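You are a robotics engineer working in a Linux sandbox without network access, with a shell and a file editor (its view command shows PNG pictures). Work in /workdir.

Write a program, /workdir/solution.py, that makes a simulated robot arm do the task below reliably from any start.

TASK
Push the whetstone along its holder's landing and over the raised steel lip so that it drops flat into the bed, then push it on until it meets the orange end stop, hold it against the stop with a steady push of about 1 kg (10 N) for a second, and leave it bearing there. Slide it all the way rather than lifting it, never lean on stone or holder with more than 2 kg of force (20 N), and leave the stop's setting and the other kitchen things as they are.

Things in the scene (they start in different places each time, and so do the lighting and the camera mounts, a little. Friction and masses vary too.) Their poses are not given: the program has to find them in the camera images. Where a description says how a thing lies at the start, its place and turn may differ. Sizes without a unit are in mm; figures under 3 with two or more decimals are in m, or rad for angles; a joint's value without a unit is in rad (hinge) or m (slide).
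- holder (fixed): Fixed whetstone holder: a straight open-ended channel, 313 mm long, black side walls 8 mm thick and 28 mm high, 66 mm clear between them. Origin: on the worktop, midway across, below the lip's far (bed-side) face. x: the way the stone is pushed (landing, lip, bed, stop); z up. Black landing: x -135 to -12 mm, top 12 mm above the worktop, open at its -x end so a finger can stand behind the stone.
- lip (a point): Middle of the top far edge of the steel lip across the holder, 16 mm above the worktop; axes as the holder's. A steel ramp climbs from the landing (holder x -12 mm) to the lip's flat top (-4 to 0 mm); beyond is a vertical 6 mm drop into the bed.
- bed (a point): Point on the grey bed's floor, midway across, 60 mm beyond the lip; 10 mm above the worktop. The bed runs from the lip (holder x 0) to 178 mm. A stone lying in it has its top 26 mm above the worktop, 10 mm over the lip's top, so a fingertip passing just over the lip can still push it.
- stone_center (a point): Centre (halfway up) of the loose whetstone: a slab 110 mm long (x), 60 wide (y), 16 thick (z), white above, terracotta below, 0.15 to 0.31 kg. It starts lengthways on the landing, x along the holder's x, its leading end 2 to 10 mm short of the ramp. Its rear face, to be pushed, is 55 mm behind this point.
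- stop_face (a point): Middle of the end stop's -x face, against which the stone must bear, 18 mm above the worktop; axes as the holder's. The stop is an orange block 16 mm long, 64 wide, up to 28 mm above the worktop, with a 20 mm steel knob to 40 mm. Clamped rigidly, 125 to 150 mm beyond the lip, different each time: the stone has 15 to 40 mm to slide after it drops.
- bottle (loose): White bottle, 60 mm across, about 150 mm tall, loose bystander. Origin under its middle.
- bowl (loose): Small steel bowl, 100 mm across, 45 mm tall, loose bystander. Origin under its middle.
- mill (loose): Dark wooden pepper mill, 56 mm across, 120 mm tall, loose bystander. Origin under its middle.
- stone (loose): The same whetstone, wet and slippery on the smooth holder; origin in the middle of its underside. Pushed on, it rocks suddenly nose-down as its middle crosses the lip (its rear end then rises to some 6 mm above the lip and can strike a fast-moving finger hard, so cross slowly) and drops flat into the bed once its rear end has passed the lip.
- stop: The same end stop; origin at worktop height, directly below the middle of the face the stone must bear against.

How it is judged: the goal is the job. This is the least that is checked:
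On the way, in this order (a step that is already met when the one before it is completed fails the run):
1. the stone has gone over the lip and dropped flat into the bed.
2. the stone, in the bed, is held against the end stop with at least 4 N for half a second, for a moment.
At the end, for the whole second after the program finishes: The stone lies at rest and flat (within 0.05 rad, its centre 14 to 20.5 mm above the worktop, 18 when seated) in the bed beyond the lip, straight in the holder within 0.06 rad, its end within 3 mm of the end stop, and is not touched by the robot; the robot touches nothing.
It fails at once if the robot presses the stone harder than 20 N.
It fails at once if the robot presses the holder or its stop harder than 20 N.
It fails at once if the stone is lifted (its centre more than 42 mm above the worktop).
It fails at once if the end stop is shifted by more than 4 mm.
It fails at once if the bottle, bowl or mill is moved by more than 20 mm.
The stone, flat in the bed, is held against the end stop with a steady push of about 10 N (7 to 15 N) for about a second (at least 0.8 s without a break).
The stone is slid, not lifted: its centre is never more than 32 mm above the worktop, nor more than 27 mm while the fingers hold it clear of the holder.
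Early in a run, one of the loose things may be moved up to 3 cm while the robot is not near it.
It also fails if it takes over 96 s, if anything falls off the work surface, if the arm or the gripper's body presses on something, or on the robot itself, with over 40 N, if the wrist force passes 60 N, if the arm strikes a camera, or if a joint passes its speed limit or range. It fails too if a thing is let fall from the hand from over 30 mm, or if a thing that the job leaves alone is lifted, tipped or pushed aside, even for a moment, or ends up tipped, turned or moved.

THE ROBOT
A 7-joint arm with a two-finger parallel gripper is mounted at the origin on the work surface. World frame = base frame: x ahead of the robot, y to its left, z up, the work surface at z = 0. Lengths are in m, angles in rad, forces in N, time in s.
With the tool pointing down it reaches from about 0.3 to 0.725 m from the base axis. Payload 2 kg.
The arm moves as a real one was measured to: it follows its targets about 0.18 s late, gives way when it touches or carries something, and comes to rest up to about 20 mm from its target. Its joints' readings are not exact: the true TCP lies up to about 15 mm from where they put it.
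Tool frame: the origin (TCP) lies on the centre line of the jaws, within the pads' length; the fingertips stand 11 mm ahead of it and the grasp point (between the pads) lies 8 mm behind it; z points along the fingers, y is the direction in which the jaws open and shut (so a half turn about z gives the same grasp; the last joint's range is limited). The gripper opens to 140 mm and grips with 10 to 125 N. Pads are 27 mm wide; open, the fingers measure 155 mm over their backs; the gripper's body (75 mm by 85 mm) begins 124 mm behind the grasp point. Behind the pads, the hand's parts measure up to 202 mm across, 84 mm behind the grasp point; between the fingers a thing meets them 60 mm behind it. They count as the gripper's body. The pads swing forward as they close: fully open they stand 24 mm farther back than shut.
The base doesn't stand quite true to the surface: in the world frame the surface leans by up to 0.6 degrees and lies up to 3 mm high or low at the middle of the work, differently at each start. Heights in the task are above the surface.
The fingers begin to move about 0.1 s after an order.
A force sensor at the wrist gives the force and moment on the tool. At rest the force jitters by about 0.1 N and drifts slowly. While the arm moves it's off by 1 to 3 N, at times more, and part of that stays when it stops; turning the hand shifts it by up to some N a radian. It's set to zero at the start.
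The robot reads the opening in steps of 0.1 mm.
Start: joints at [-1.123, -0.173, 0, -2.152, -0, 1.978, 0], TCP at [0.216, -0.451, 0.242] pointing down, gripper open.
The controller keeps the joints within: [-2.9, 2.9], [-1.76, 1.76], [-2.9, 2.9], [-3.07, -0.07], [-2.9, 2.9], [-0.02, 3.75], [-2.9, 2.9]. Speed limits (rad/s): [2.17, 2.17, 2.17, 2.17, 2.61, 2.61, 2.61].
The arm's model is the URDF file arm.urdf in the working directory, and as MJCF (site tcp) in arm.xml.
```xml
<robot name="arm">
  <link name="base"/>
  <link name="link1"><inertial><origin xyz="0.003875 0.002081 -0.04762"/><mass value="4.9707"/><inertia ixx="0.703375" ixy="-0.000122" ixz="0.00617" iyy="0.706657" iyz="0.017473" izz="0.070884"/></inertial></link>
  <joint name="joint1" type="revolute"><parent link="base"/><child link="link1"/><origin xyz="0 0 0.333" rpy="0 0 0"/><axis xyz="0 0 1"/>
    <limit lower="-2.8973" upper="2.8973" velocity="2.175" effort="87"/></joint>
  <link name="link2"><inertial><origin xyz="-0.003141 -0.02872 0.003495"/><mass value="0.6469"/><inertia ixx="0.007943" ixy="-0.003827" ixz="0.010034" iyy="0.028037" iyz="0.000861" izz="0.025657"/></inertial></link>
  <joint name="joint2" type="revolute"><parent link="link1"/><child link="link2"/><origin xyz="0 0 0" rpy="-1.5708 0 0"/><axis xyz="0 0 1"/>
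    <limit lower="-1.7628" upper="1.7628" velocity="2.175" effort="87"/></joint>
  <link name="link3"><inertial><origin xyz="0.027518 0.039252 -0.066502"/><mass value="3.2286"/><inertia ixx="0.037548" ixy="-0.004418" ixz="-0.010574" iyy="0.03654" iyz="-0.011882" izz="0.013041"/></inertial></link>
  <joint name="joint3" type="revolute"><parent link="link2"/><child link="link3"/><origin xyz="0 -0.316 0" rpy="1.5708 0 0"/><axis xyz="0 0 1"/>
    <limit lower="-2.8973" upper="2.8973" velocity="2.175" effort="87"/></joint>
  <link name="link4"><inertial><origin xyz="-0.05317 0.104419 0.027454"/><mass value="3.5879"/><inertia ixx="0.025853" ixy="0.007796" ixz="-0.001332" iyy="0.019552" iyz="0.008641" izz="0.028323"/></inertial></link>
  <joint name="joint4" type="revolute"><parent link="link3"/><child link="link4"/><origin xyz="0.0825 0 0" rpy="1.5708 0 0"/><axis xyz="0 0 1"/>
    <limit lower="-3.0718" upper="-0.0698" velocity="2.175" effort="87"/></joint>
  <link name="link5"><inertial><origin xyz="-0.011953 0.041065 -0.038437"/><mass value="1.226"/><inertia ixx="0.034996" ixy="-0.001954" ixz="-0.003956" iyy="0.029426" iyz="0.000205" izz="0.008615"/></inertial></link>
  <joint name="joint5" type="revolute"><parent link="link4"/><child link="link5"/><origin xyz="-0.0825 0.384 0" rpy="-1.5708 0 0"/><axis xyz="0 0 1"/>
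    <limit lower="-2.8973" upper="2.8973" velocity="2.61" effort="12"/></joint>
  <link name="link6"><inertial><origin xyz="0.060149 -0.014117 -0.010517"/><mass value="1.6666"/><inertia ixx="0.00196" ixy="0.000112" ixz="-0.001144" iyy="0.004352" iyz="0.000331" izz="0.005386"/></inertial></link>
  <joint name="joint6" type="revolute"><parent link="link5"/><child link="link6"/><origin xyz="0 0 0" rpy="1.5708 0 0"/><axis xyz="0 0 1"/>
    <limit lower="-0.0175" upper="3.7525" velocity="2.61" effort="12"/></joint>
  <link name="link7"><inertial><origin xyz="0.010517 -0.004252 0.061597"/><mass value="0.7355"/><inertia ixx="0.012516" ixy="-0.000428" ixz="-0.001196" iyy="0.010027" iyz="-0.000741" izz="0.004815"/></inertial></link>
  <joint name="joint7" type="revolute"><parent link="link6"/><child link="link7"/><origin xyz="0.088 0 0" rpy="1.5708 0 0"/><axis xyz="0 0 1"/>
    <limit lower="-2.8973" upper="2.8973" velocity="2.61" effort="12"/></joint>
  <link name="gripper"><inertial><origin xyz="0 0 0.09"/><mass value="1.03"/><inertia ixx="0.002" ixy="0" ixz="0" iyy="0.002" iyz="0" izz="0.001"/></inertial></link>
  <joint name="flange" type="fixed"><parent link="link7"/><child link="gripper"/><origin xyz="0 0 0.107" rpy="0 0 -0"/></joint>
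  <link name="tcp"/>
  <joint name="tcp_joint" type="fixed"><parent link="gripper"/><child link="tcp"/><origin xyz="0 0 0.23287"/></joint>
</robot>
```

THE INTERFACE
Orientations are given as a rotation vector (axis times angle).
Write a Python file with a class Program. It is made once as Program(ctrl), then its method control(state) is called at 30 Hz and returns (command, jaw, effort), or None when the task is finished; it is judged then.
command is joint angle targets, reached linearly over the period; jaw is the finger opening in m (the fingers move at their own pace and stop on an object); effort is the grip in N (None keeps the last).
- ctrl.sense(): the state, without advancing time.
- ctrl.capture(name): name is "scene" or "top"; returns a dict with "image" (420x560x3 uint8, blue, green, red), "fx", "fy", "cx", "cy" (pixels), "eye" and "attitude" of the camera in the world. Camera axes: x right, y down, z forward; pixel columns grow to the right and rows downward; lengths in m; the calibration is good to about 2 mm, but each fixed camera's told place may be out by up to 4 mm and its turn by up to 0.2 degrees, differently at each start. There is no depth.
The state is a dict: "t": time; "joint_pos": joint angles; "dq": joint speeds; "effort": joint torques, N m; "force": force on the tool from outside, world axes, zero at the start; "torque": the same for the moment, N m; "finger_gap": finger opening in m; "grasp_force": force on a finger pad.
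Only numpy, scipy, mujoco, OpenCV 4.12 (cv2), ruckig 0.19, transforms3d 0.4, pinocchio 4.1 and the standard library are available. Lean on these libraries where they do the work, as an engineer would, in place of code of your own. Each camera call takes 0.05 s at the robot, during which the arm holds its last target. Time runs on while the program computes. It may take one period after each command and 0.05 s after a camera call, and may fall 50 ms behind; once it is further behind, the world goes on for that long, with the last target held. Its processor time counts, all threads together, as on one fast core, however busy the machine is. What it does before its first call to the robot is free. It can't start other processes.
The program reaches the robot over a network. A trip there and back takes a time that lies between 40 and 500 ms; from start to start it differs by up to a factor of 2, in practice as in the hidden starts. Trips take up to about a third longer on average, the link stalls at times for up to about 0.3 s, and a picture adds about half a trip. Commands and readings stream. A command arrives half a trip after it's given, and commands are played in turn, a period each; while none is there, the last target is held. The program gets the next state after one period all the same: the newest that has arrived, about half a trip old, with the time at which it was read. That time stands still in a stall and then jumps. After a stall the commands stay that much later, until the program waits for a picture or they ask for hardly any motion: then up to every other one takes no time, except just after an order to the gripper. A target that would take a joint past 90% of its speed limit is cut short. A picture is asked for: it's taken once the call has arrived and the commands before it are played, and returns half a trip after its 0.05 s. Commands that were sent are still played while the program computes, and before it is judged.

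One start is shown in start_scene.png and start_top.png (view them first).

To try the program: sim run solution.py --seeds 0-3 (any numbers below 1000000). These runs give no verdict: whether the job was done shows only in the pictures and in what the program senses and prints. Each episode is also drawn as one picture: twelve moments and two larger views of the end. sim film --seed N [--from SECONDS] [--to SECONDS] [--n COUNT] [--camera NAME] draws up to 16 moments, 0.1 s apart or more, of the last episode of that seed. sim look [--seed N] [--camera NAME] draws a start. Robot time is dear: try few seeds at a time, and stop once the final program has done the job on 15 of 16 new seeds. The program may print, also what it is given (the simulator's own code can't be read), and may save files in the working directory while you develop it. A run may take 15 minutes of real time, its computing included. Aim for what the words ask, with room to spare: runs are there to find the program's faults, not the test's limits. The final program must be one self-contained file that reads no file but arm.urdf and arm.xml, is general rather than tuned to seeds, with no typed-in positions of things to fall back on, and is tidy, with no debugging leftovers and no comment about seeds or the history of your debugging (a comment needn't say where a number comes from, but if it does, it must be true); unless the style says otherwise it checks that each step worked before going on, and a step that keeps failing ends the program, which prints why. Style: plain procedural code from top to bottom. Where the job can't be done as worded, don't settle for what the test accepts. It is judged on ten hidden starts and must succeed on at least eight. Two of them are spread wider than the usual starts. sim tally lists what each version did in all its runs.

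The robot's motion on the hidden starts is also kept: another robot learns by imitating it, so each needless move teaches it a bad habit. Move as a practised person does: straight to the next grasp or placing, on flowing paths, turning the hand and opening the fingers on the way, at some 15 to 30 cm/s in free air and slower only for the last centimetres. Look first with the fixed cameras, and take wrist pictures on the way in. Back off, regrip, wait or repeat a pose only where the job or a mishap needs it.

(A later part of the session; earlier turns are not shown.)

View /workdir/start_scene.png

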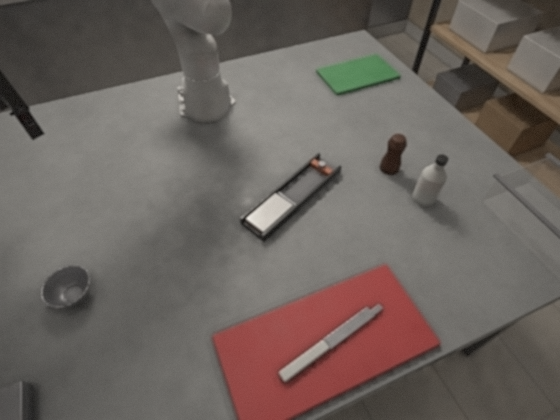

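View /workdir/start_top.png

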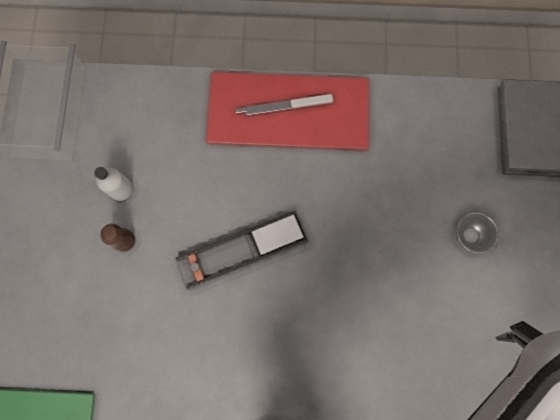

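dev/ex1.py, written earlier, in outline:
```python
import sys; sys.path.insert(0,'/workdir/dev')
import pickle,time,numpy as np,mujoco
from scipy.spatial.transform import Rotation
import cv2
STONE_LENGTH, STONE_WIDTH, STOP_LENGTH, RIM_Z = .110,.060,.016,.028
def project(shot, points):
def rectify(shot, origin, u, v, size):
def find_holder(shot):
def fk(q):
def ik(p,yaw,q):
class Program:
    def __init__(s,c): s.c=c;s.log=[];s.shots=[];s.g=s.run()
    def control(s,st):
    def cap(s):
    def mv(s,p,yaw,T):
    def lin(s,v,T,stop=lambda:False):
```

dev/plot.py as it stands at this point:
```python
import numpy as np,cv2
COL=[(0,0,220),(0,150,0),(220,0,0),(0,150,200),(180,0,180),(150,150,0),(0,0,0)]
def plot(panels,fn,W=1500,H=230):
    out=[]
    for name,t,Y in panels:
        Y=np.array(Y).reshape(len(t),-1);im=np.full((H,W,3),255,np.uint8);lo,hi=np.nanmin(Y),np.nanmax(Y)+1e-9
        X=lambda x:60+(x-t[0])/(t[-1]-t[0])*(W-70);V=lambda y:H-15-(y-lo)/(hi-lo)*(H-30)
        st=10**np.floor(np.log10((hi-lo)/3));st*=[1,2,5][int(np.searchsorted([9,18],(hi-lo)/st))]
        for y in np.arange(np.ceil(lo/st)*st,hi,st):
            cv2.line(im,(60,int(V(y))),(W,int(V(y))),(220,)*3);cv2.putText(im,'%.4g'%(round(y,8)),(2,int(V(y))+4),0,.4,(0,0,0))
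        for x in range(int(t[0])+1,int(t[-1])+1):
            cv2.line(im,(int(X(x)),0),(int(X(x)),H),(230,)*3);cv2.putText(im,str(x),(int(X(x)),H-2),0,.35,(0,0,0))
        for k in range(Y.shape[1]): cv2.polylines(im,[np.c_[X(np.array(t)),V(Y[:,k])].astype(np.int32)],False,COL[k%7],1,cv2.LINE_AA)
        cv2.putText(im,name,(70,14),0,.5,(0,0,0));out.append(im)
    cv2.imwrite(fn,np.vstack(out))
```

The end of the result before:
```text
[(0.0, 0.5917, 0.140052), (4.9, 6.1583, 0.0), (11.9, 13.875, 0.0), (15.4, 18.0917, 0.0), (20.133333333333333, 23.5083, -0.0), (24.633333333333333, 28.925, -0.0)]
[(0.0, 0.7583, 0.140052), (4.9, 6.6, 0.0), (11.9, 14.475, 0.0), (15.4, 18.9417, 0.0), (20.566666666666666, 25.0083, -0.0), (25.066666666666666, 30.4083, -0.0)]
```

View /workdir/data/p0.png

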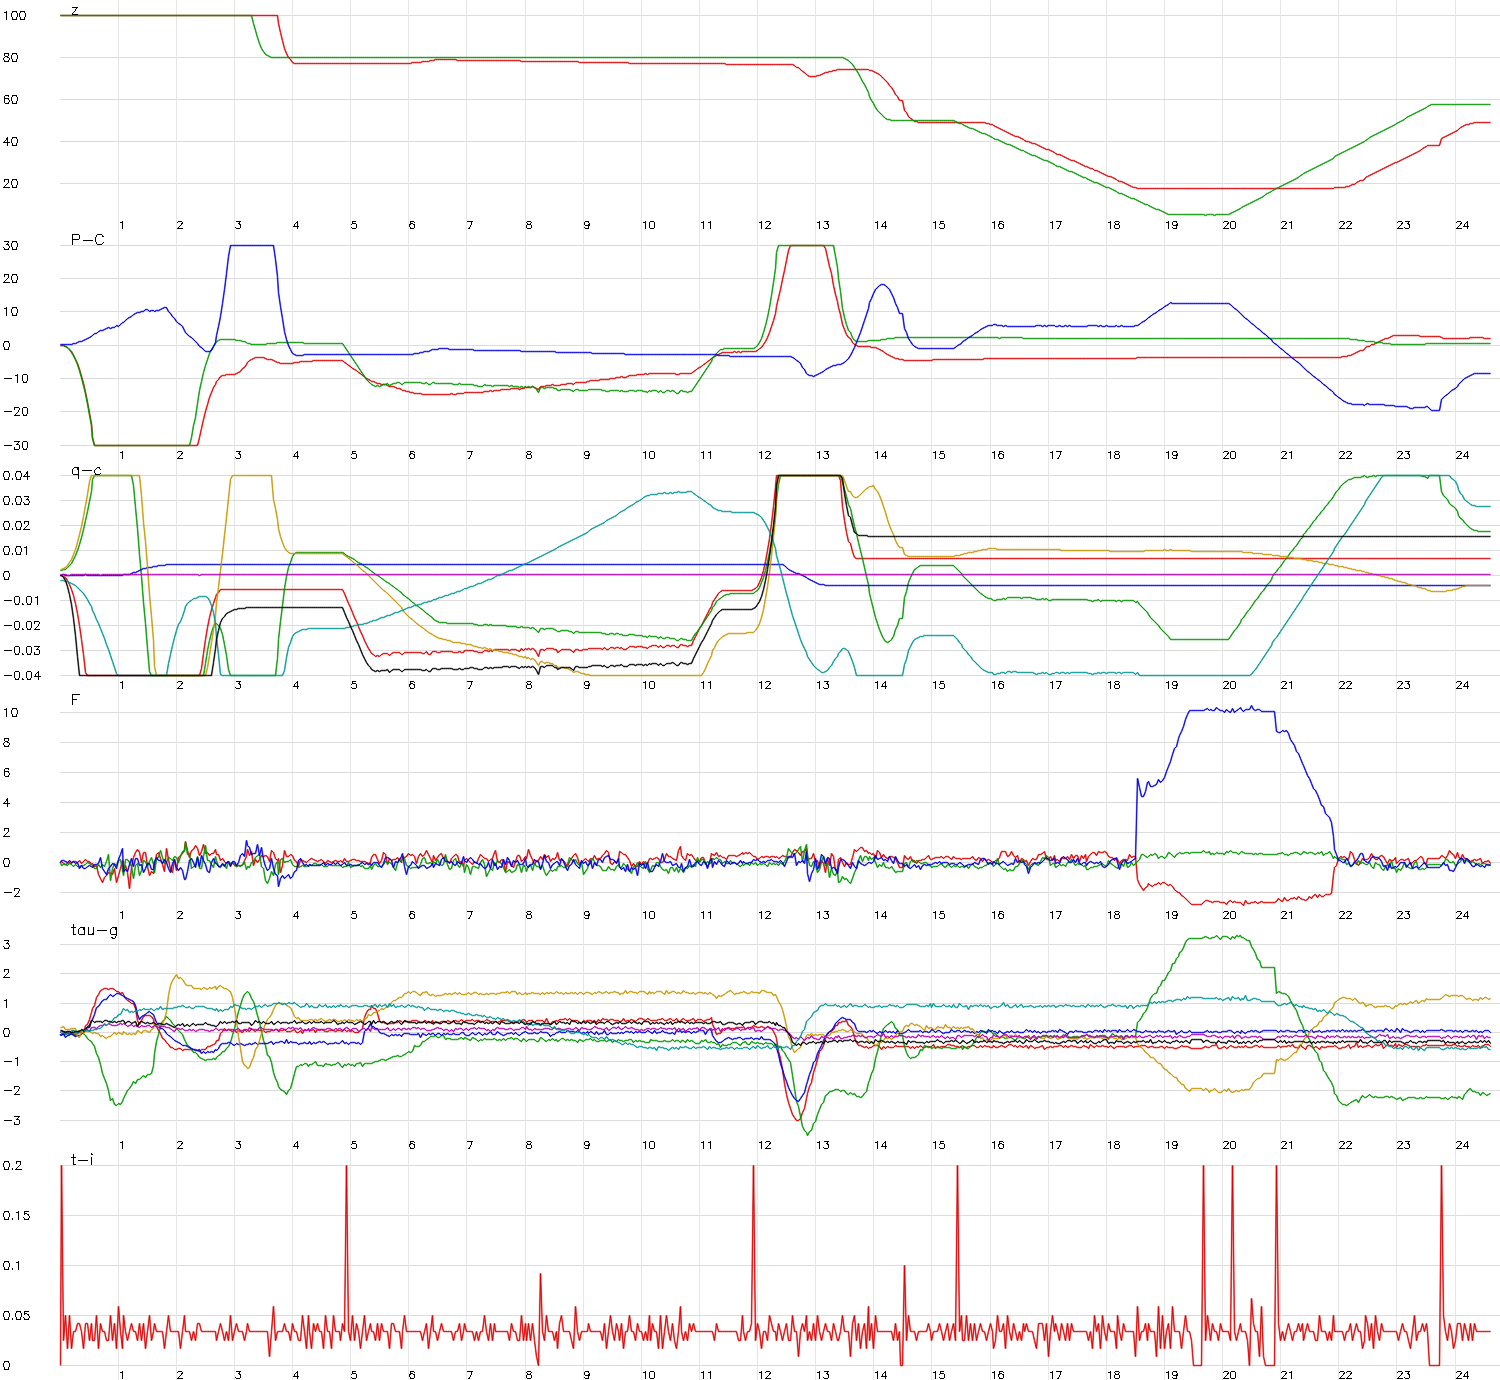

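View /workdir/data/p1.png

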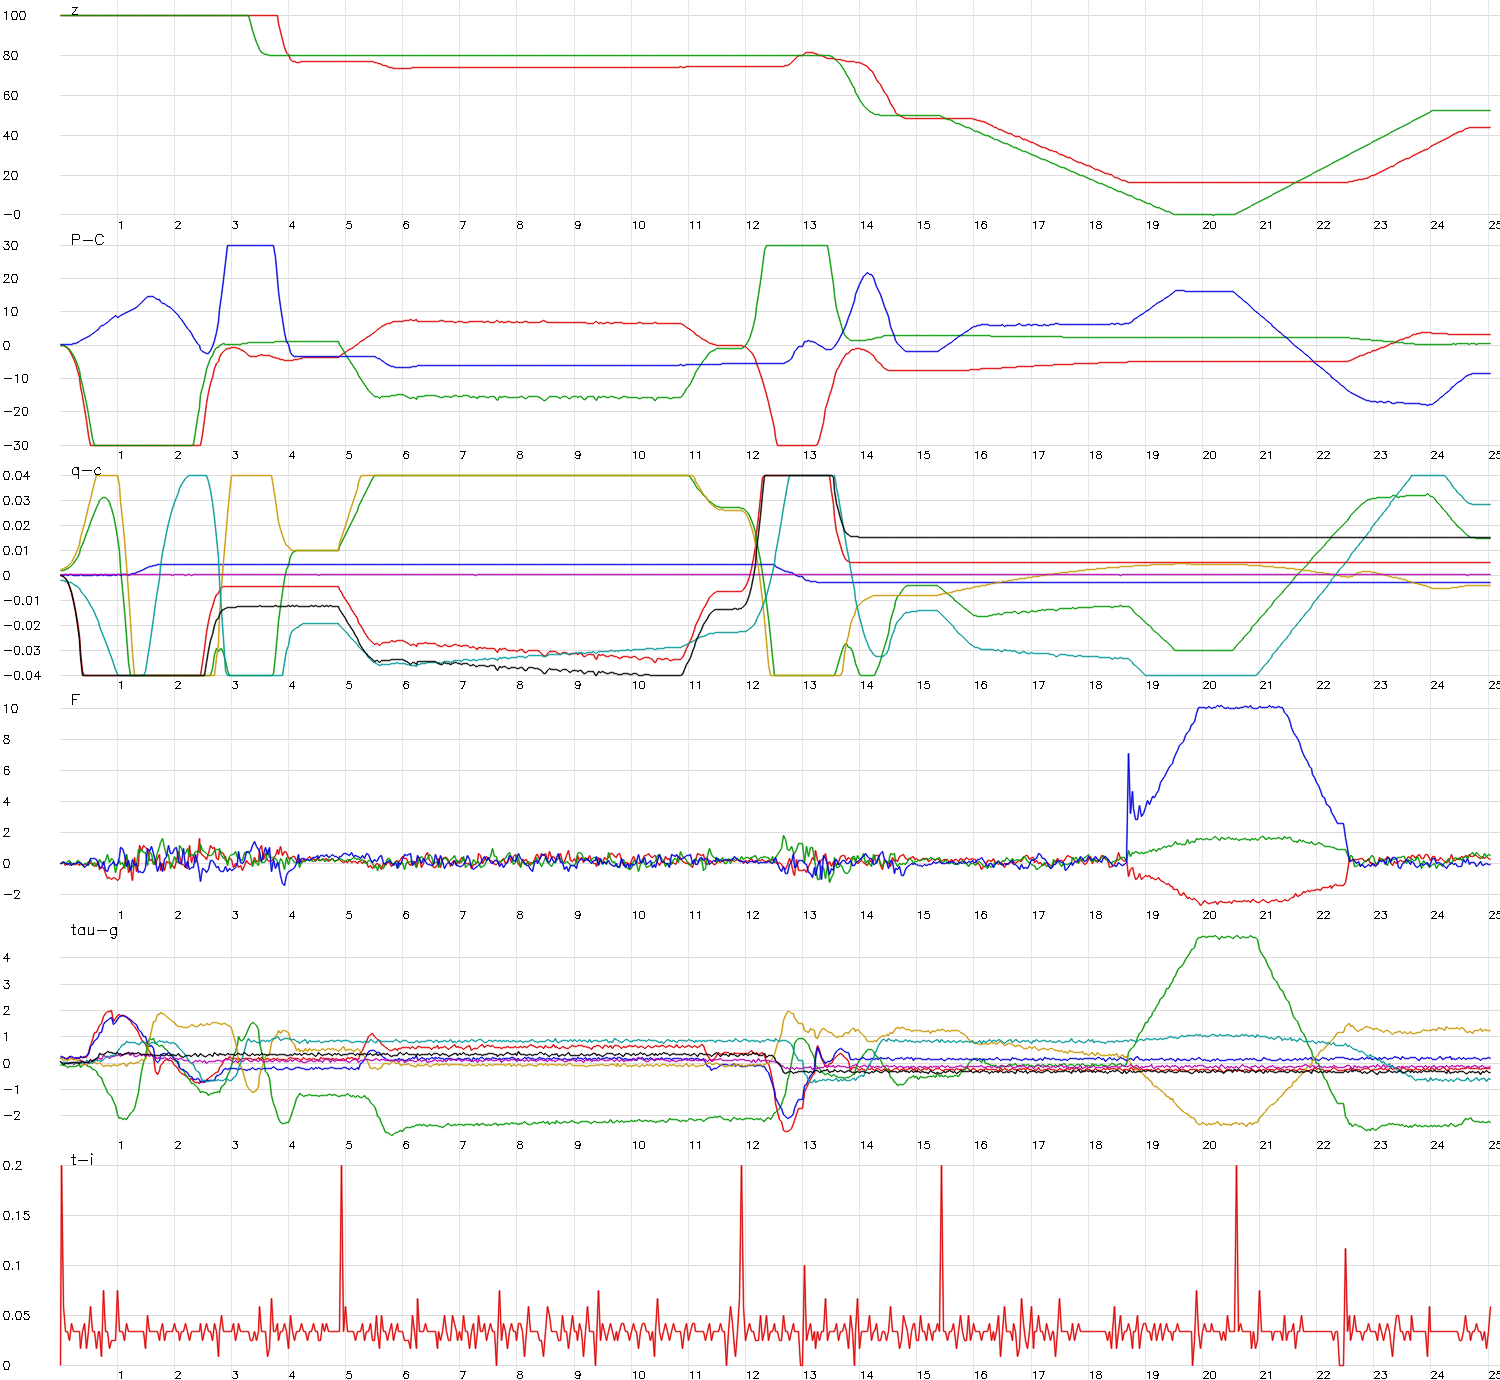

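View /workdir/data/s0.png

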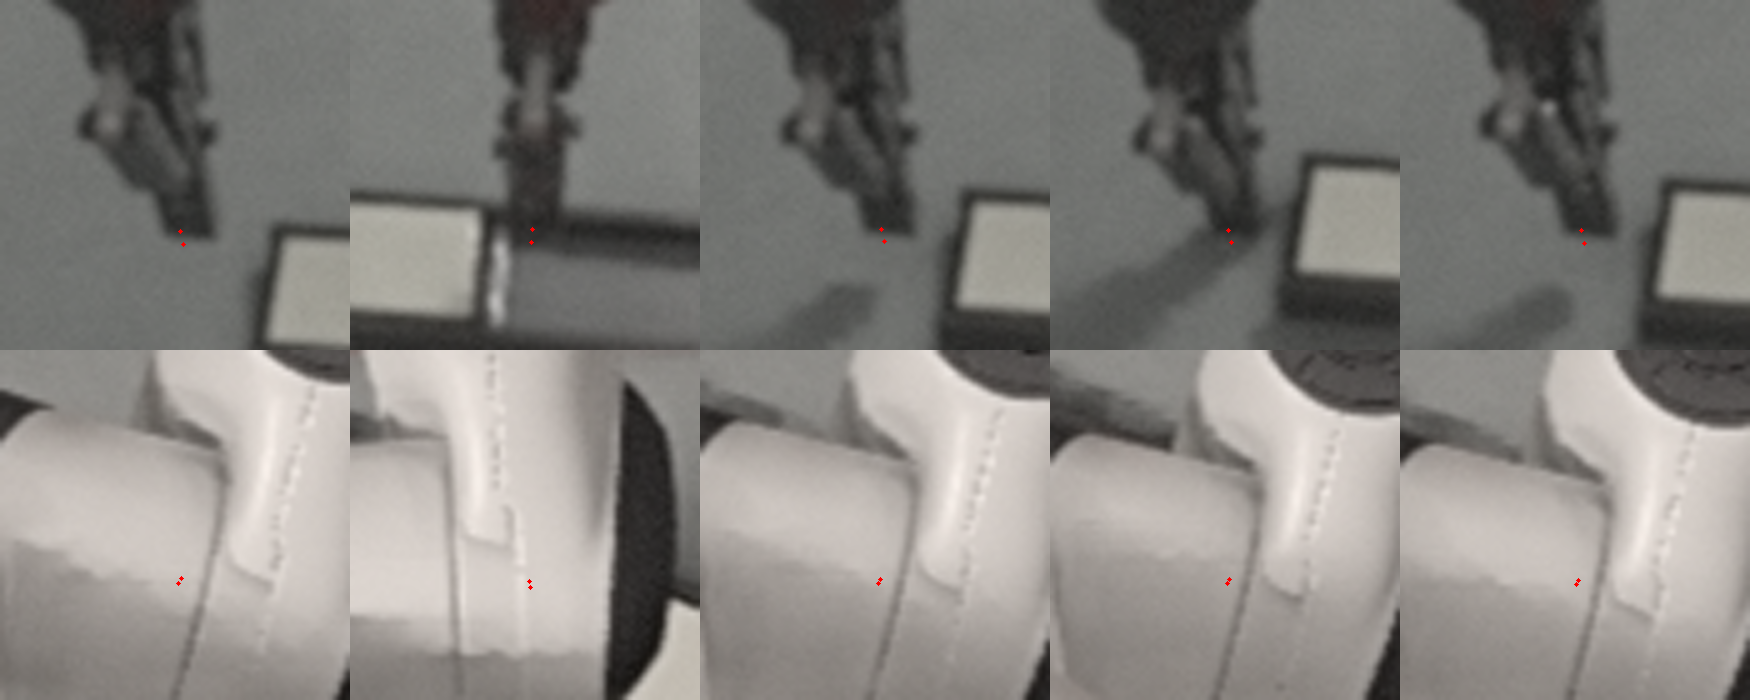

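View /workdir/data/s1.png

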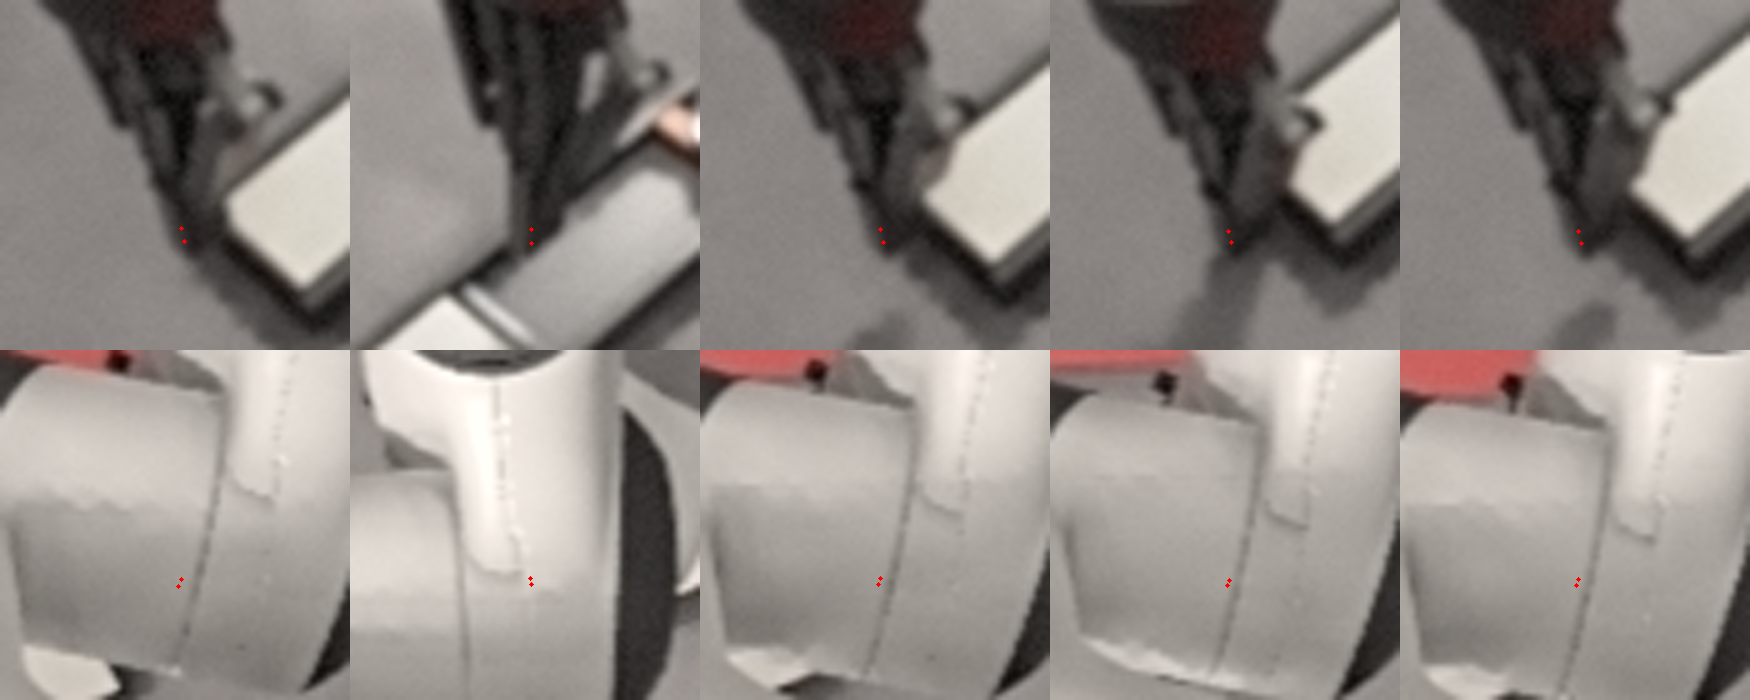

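```bash
cd /workdir; cat > dev/id.py <<'E'
import sys,glob;from ex1 import *;from plot import plot
np.set_printoptions(precision=3,suppress=True,linewidth=170)
for n,f in enumerate(sorted(glob.glob('data/ex_*'))):
    log,shots=pickle.load(open(f,'rb'));g=lambda k:np.array([l[k] for l in log])
    q=g('joint_pos');c=g('cmd');dq=g('dq');N=len(q);Js=[fk(x)[2] for x in q]
    G=[]
    for x in q:
        D.qpos[:]=x;D.qvel[:]=0;mujoco.mj_forward(M,D);G.append(D.qfrc_bias.copy())
    tau=g('effort')-G
    best=None
    for lag in np.arange(2,16,.5):
        cd=np.array([np.interp(np.arange(N)-lag,np.arange(N),c[:,j]) for j in range(7)]).T
        A=[];b=[]
        for i in range(130,N):
            if 355<i<440 or 580<i<760 and n==0: continue
            J=Js[i];e=cd[i]-q[i];v=dq[i]
            A.append(np.c_[np.diag(e),J[:3].T@J[:3]@e,J[3:].T@J[3:]@e,-np.diag(v),-J[:3].T@J[:3]@v,-J[3:].T@J[3:]@v,np.eye(7)]);b.append(tau[i])
        A=np.vstack(A);b=np.hstack(b);x=np.linalg.lstsq(A,b,rcond=None)[0];r=np.std(A@x-b)
        if best is None or r<best[0]:best=(r,lag,x)
    r,lag,x=best;print(r,lag,'\nK',x[:9],'\nD',x[9:18],'\nb',x[18:])
    free=(np.linalg.norm(g('force'),axis=1)<1.5)
    for j in range(7):
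        o=[]
        for lo,hi in((-.4,-.1),(-.1,-.03),(-.03,-.008),(.008,.03),(.03,.1),(.1,.4)):
            v=np.convolve(dq[:,j],np.ones(5)/5,'same');m=free&(v>lo)&(v<hi);o.append(np.median(tau[m,j]) if m.sum()>3 else np.nan)
        print(j,np.array(o))
    print(tau[0], G[300])
E
python dev/id.py
```

```text
0.08517854271429537 9.0 
K [  14.65    52.396   95.273   35.767 5733.192   28.001   26.598  281.988   -5.166] 
D [  2.816   9.708 -11.955   8.089  -2.574   0.573   4.1    26.602   2.816] 
b [-0.186  0.062 -0.159 -0.447  0.028 -0.255  0.019]
0 [-0.517 -1.287 -1.106  0.055  0.395 -0.496]
1 [-2.119 -2.221 -2.217 -0.209 -0.295 -0.535]
2 [   nan    nan -1.899  0.601    nan    nan]
3 [-0.054 -0.122 -0.039  1.305  1.357  1.518]
4 [nan nan nan nan nan nan]
5 [   nan -0.53  -0.534  0.894  0.867  0.88 ]
6 [-0.329 -0.326    nan  0.35   0.327  0.323]
[-0.099 -0.058 -0.075  0.149  0.005  0.018  0.056] [  0.    -35.623   0.201  21.418   0.418   2.529  -0.001]
0.16941728463473316 12.5 
K [  4.671  55.269 101.656  20.809 283.277  20.301  30.31  330.655  -7.86 ] 
D [ -1.706   7.047 -10.188  10.337   5.045  -7.039   3.814  28.82   -2.773] 
b [ 0.09   0.267  0.177 -0.423 -0.049  0.028  0.033]
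0 [-0.424  0.198 -0.895  0.896  0.613 -0.524]
1 [   nan -2.277 -2.348 -0.073 -0.136 -0.353]
2 [   nan    nan -1.426  1.085    nan    nan]
3 [ 0.255 -0.065 -0.019  1.287  1.504  1.376]
4 [nan nan nan nan nan nan]
5 [-0.64  -0.659 -0.638  0.834  0.821  0.851]
6 [-0.316 -0.317    nan  0.332  0.331  0.332]
[ 0.166 -0.074  0.246  0.187  0.052  0.029  0.055] [  0.    -35.419   0.203  21.36    0.435   2.504   0.001]
```

```bash
cd /workdir; cat > dev/id2.py <<'E'
import sys,glob;from ex1 import *;from plot import plot
np.set_printoptions(precision=3,suppress=True,linewidth=170)
Kq=np.diag([40,30,50,25,35,25,10.]);Kx=np.diag([400,400,400,15,15,15.]);Dq=np.diag([4,6,5,5,3,2,1.]);Dx=np.diag([37,37,37,2,2,2.])
for n,f in enumerate(sorted(glob.glob('data/ex_*'))):
    log,shots=pickle.load(open(f,'rb'));g=lambda k:np.array([l[k] for l in log])
    q=g('joint_pos');c=g('cmd');dq=g('dq');N=len(q);Js=[fk(x)[2] for x in q];T=g('t')
    G=[]
    for x in q:
        D.qpos[:]=x;D.qvel[:]=0;mujoco.mj_forward(M,D);G.append(D.qfrc_bias.copy())
    tau=g('effort')-G
    st=[s[0] for s in shots]+[N];U=np.zeros((N,7))
    for a,b in zip(st[:-1],st[1:]):
        best=None
        for lag in np.arange(-.1,.5,.01):
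            tc=T[a]+np.arange(b-a)/30+lag
            cd=np.array([np.interp(T[a:b],tc,c[a:b,j]) for j in range(7)]).T
            u=np.array([(Kq+Js[i].T@Kx@Js[i])@(cd[i-a]-q[i])-(Dq+Js[i].T@Dx@Js[i])@dq[i] for i in range(a,b)])
            r=np.abs(u-tau[a:b]-np.median(u-tau[a:b],axis=0)).mean()
            if best is None or r<best[0]:best=(r,lag,u)
        U[a:b]=best[2];print(best[:2],np.median(best[2]-tau[a:b],axis=0))
    t=np.arange(N)/30
    plot([('j%d'%(j+1),t,np.c_[U[:,j],tau[:,j]].clip(-3,3)) for j in (0,1,2,3,5,6)],'data/p%d.png'%n)
E
python dev/id2.py
```

View /workdir/data/p1.png

```text
(np.float64(4.301401673903629), np.float64(0.48999999999999977)) [ 0.86   0.754  0.634 -0.212  0.322  1.255  0.229]
(np.float64(0.35590755780060473), np.float64(0.48999999999999977)) [ 4.465 -0.754  3.465  2.563  1.184  1.237  0.245]
(np.float64(3.218972327056504), np.float64(0.48999999999999977)) [ 0.066  0.324  0.067 -1.555 -0.094  0.64  -0.069]
(np.float64(0.12786481409698794), np.float64(0.48999999999999977)) [ 0.233  1.155  0.169  0.21  -0.058  0.84  -0.028]
(np.float64(0.30022438161592263), np.float64(0.48999999999999977)) [ 0.223 -2.932  0.148  2.108 -0.042 -0.008 -0.021]
Traceback (most recent call last):
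  File "/workdir/dev/id2.py", line 15, in <module>
    tc=T[a]+np.arange(b-a)/30+lag
       ~^^^
IndexError: index 739 is out of bounds for axis 0 with size 739
```

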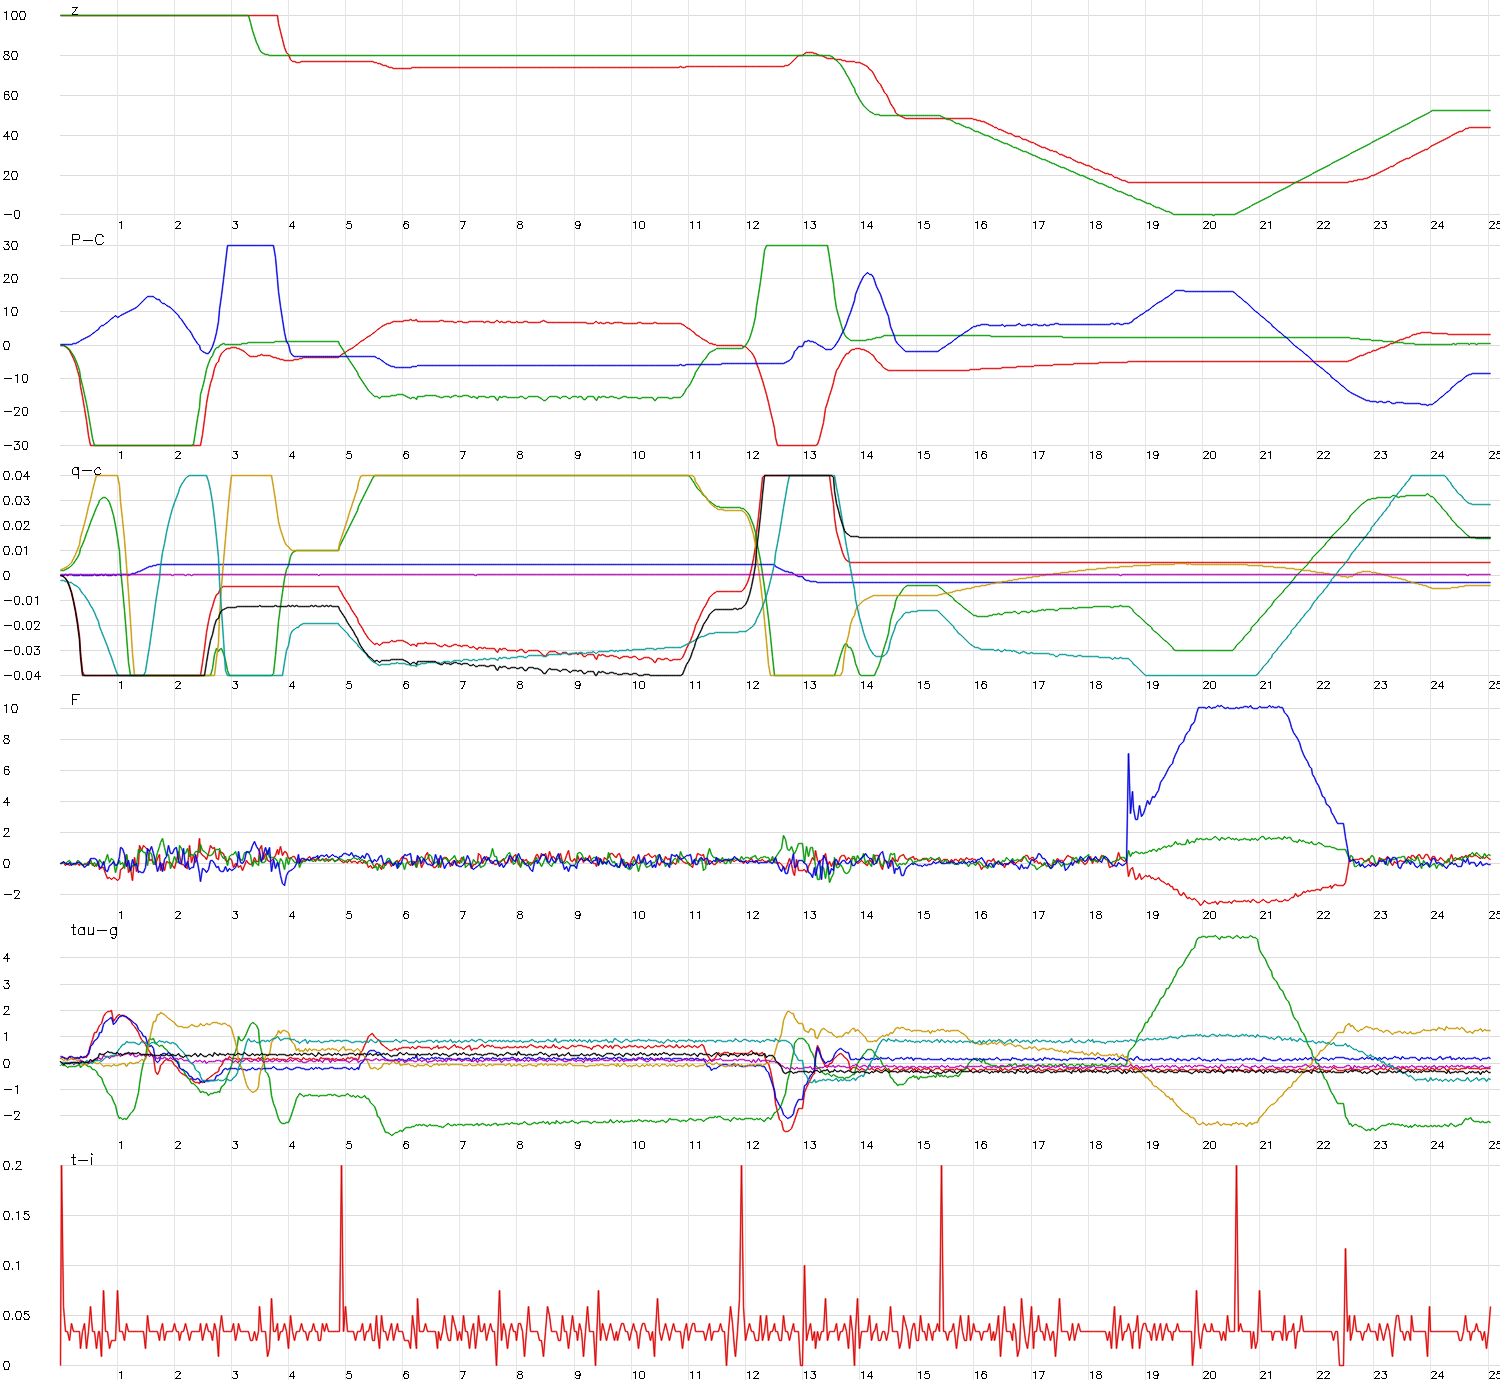

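```bash
cd /workdir; sed -i 's/st=\[s\[0\] for s in shots\]+\[N\]/st=[s[0]+1 for s in shots[:-1]]+[N]/; s/tc=T\[a\]+np.arange(b-a)/tc=T[a]+np.arange(b-a)/' dev/id2.py; python dev/id2.py
```

View /workdir/data/p1.png

```text
(np.float64(0.21915561106685444), np.float64(0.33999999999999975)) [ 0.14  -0.591  0.089  1.174  0.048  0.705 -0.038]
(np.float64(0.1692534283737139), np.float64(0.33999999999999975)) [ 0.181 -0.627  0.12   0.874  0.14   0.679 -0.013]
(np.float64(0.20056226761694165), np.float64(0.31999999999999984)) [ 0.21  -0.275  0.165  0.941 -0.055  0.375 -0.032]
(np.float64(0.037677827080094005), np.float64(0.31999999999999984)) [ 0.236 -0.572  0.171  1.182 -0.057  0.67  -0.028]
(np.float64(0.2017486639715765), np.float64(0.48999999999999977)) [ 0.222 -0.181  0.145  0.63  -0.043  0.213 -0.02 ]
(np.float64(0.23856501799971175), np.float64(0.4299999999999997)) [-0.184 -0.587 -0.25   0.737 -0.014  0.486 -0.022]
(np.float64(0.0651846815106785), np.float64(0.4199999999999998)) [-0.038 -0.189 -0.072  0.606  0.127  0.181 -0.022]
(np.float64(0.20877898932169442), np.float64(0.4199999999999998)) [-0.048 -0.804 -0.082  0.865 -0.072  0.674 -0.028]
(np.float64(0.04727445904451214), np.float64(0.3999999999999998)) [-0.004 -0.856 -0.086  1.16  -0.061  0.791 -0.022]
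(np.float64(0.2129727656571015), np.float64(0.46999999999999975)) [-0.007 -0.456 -0.109  0.73  -0.058  0.425 -0.022]
```

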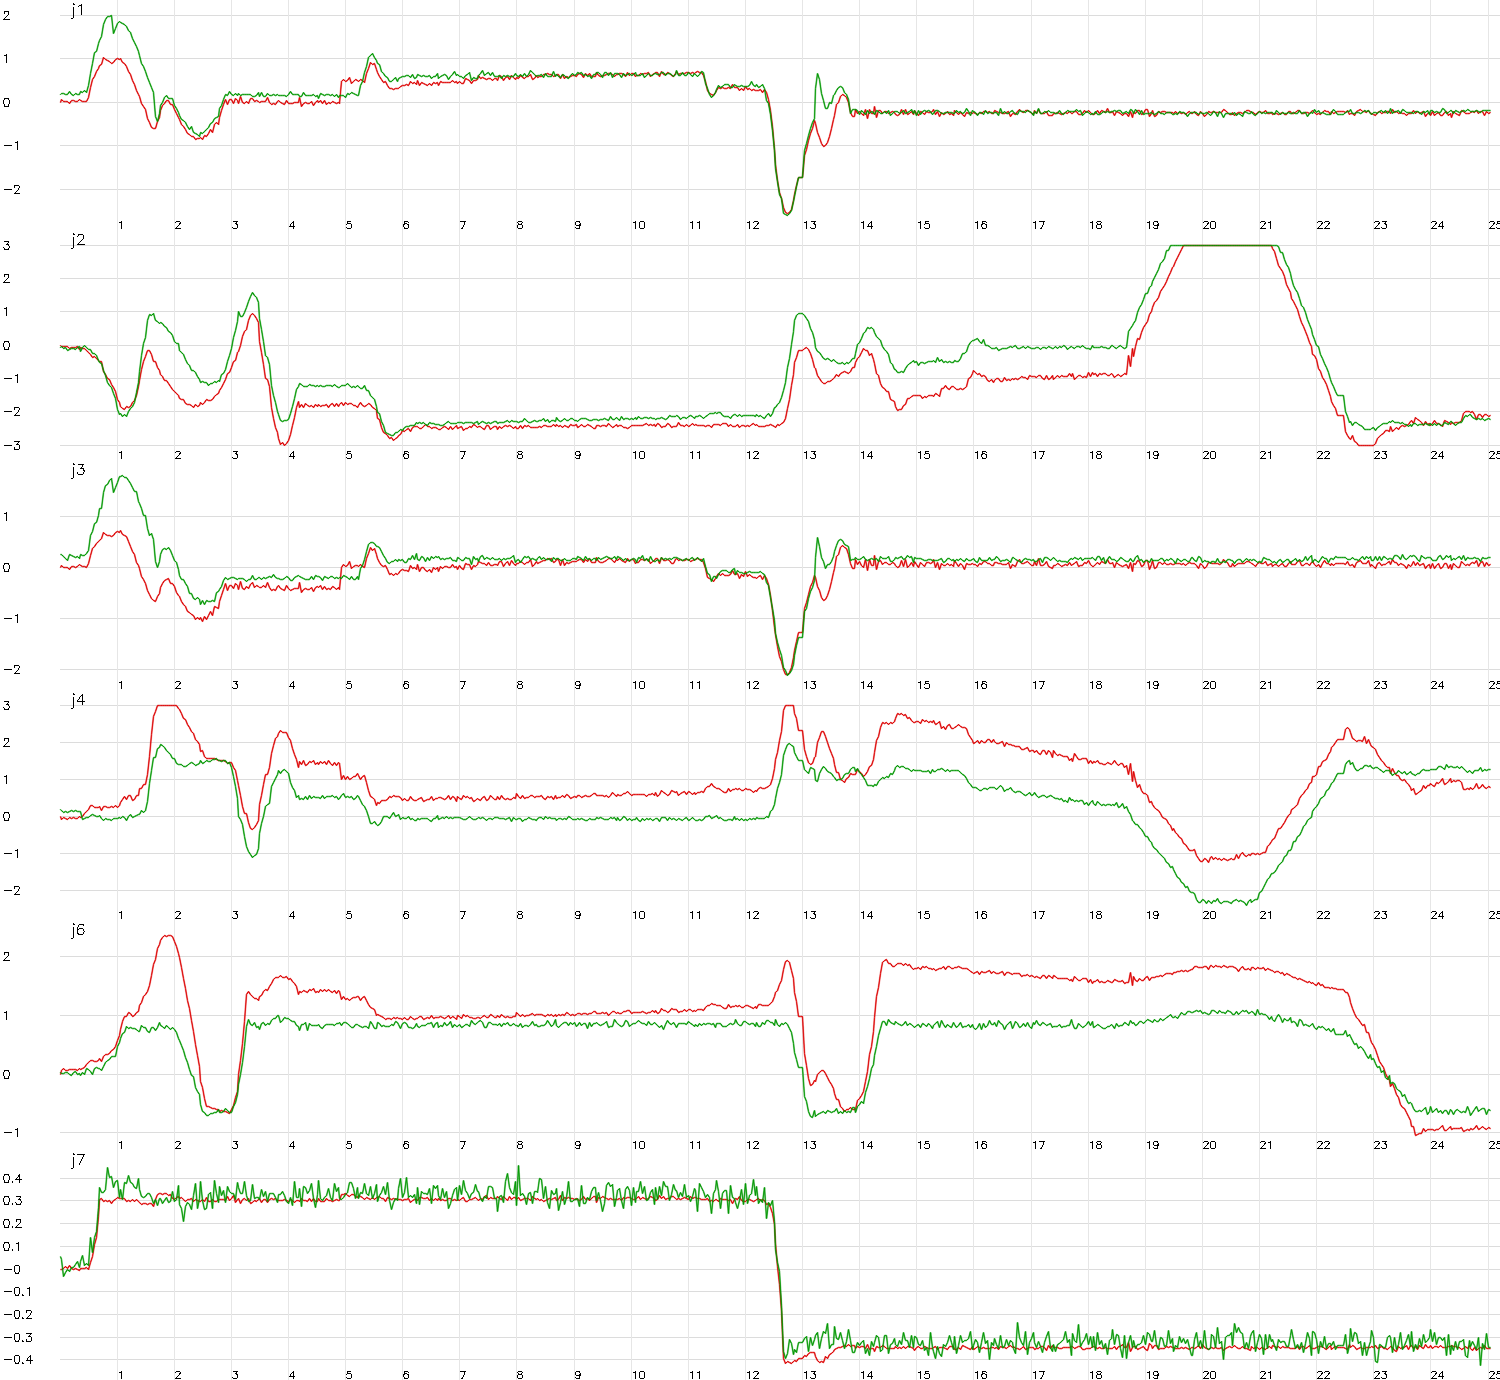

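```bash
cd /workdir; python - <<'E'
s=open('dev/id2.py').read()
s=s.replace("Js=[fk(x)[2] for x in q]","Js=[fl(x) for x in q]").replace("for n,f in","def fl(q):\n    fk(q);J=np.zeros((6,7));mujoco.mj_jacBody(M,D,J[:3],J[3:],M.body('gripper').id);return J\nfor n,f in")
open('dev/id2.py','w').write(s)
E
python dev/id2.py
```

View /workdir/data/p0.png

```text
(np.float64(0.07543288394407056), np.float64(0.32999999999999974)) [ 0.172 -0.062  0.142  0.112 -0.006  0.068 -0.016]
(np.float64(0.0438235689725508), np.float64(0.33999999999999975)) [ 0.222 -0.088  0.128  0.174  0.008  0.062 -0.013]
(np.float64(0.04399176569781188), np.float64(0.31999999999999984)) [ 0.185 -0.118  0.171  0.163  0.007  0.061 -0.032]
(np.float64(0.03473510064620584), np.float64(0.30999999999999983)) [ 0.191 -0.019  0.143  0.106 -0.004  0.06  -0.028]
(np.float64(0.053828284511169236), np.float64(0.48999999999999977)) [ 0.174 -0.285  0.119  0.25   0.01   0.044 -0.02 ]
(np.float64(0.09202691064481724), np.float64(0.4199999999999998)) [-0.083 -0.105 -0.133  0.091 -0.025  0.046 -0.012]
(np.float64(0.04460657167682314), np.float64(0.4099999999999998)) [ 0.105 -0.267  0.008  0.043  0.006  0.045 -0.018]
(np.float64(0.07799260325593768), np.float64(0.4199999999999998)) [-0.081 -0.228 -0.084  0.088  0.008  0.031 -0.028]
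(np.float64(0.0360669669402613), np.float64(0.3899999999999998)) [-0.081 -0.157 -0.115  0.044  0.006  0.043 -0.022]
(np.float64(0.062067206683341196), np.float64(0.45999999999999974)) [-0.086 -0.258 -0.139  0.086  0.005  0.043 -0.022]
```

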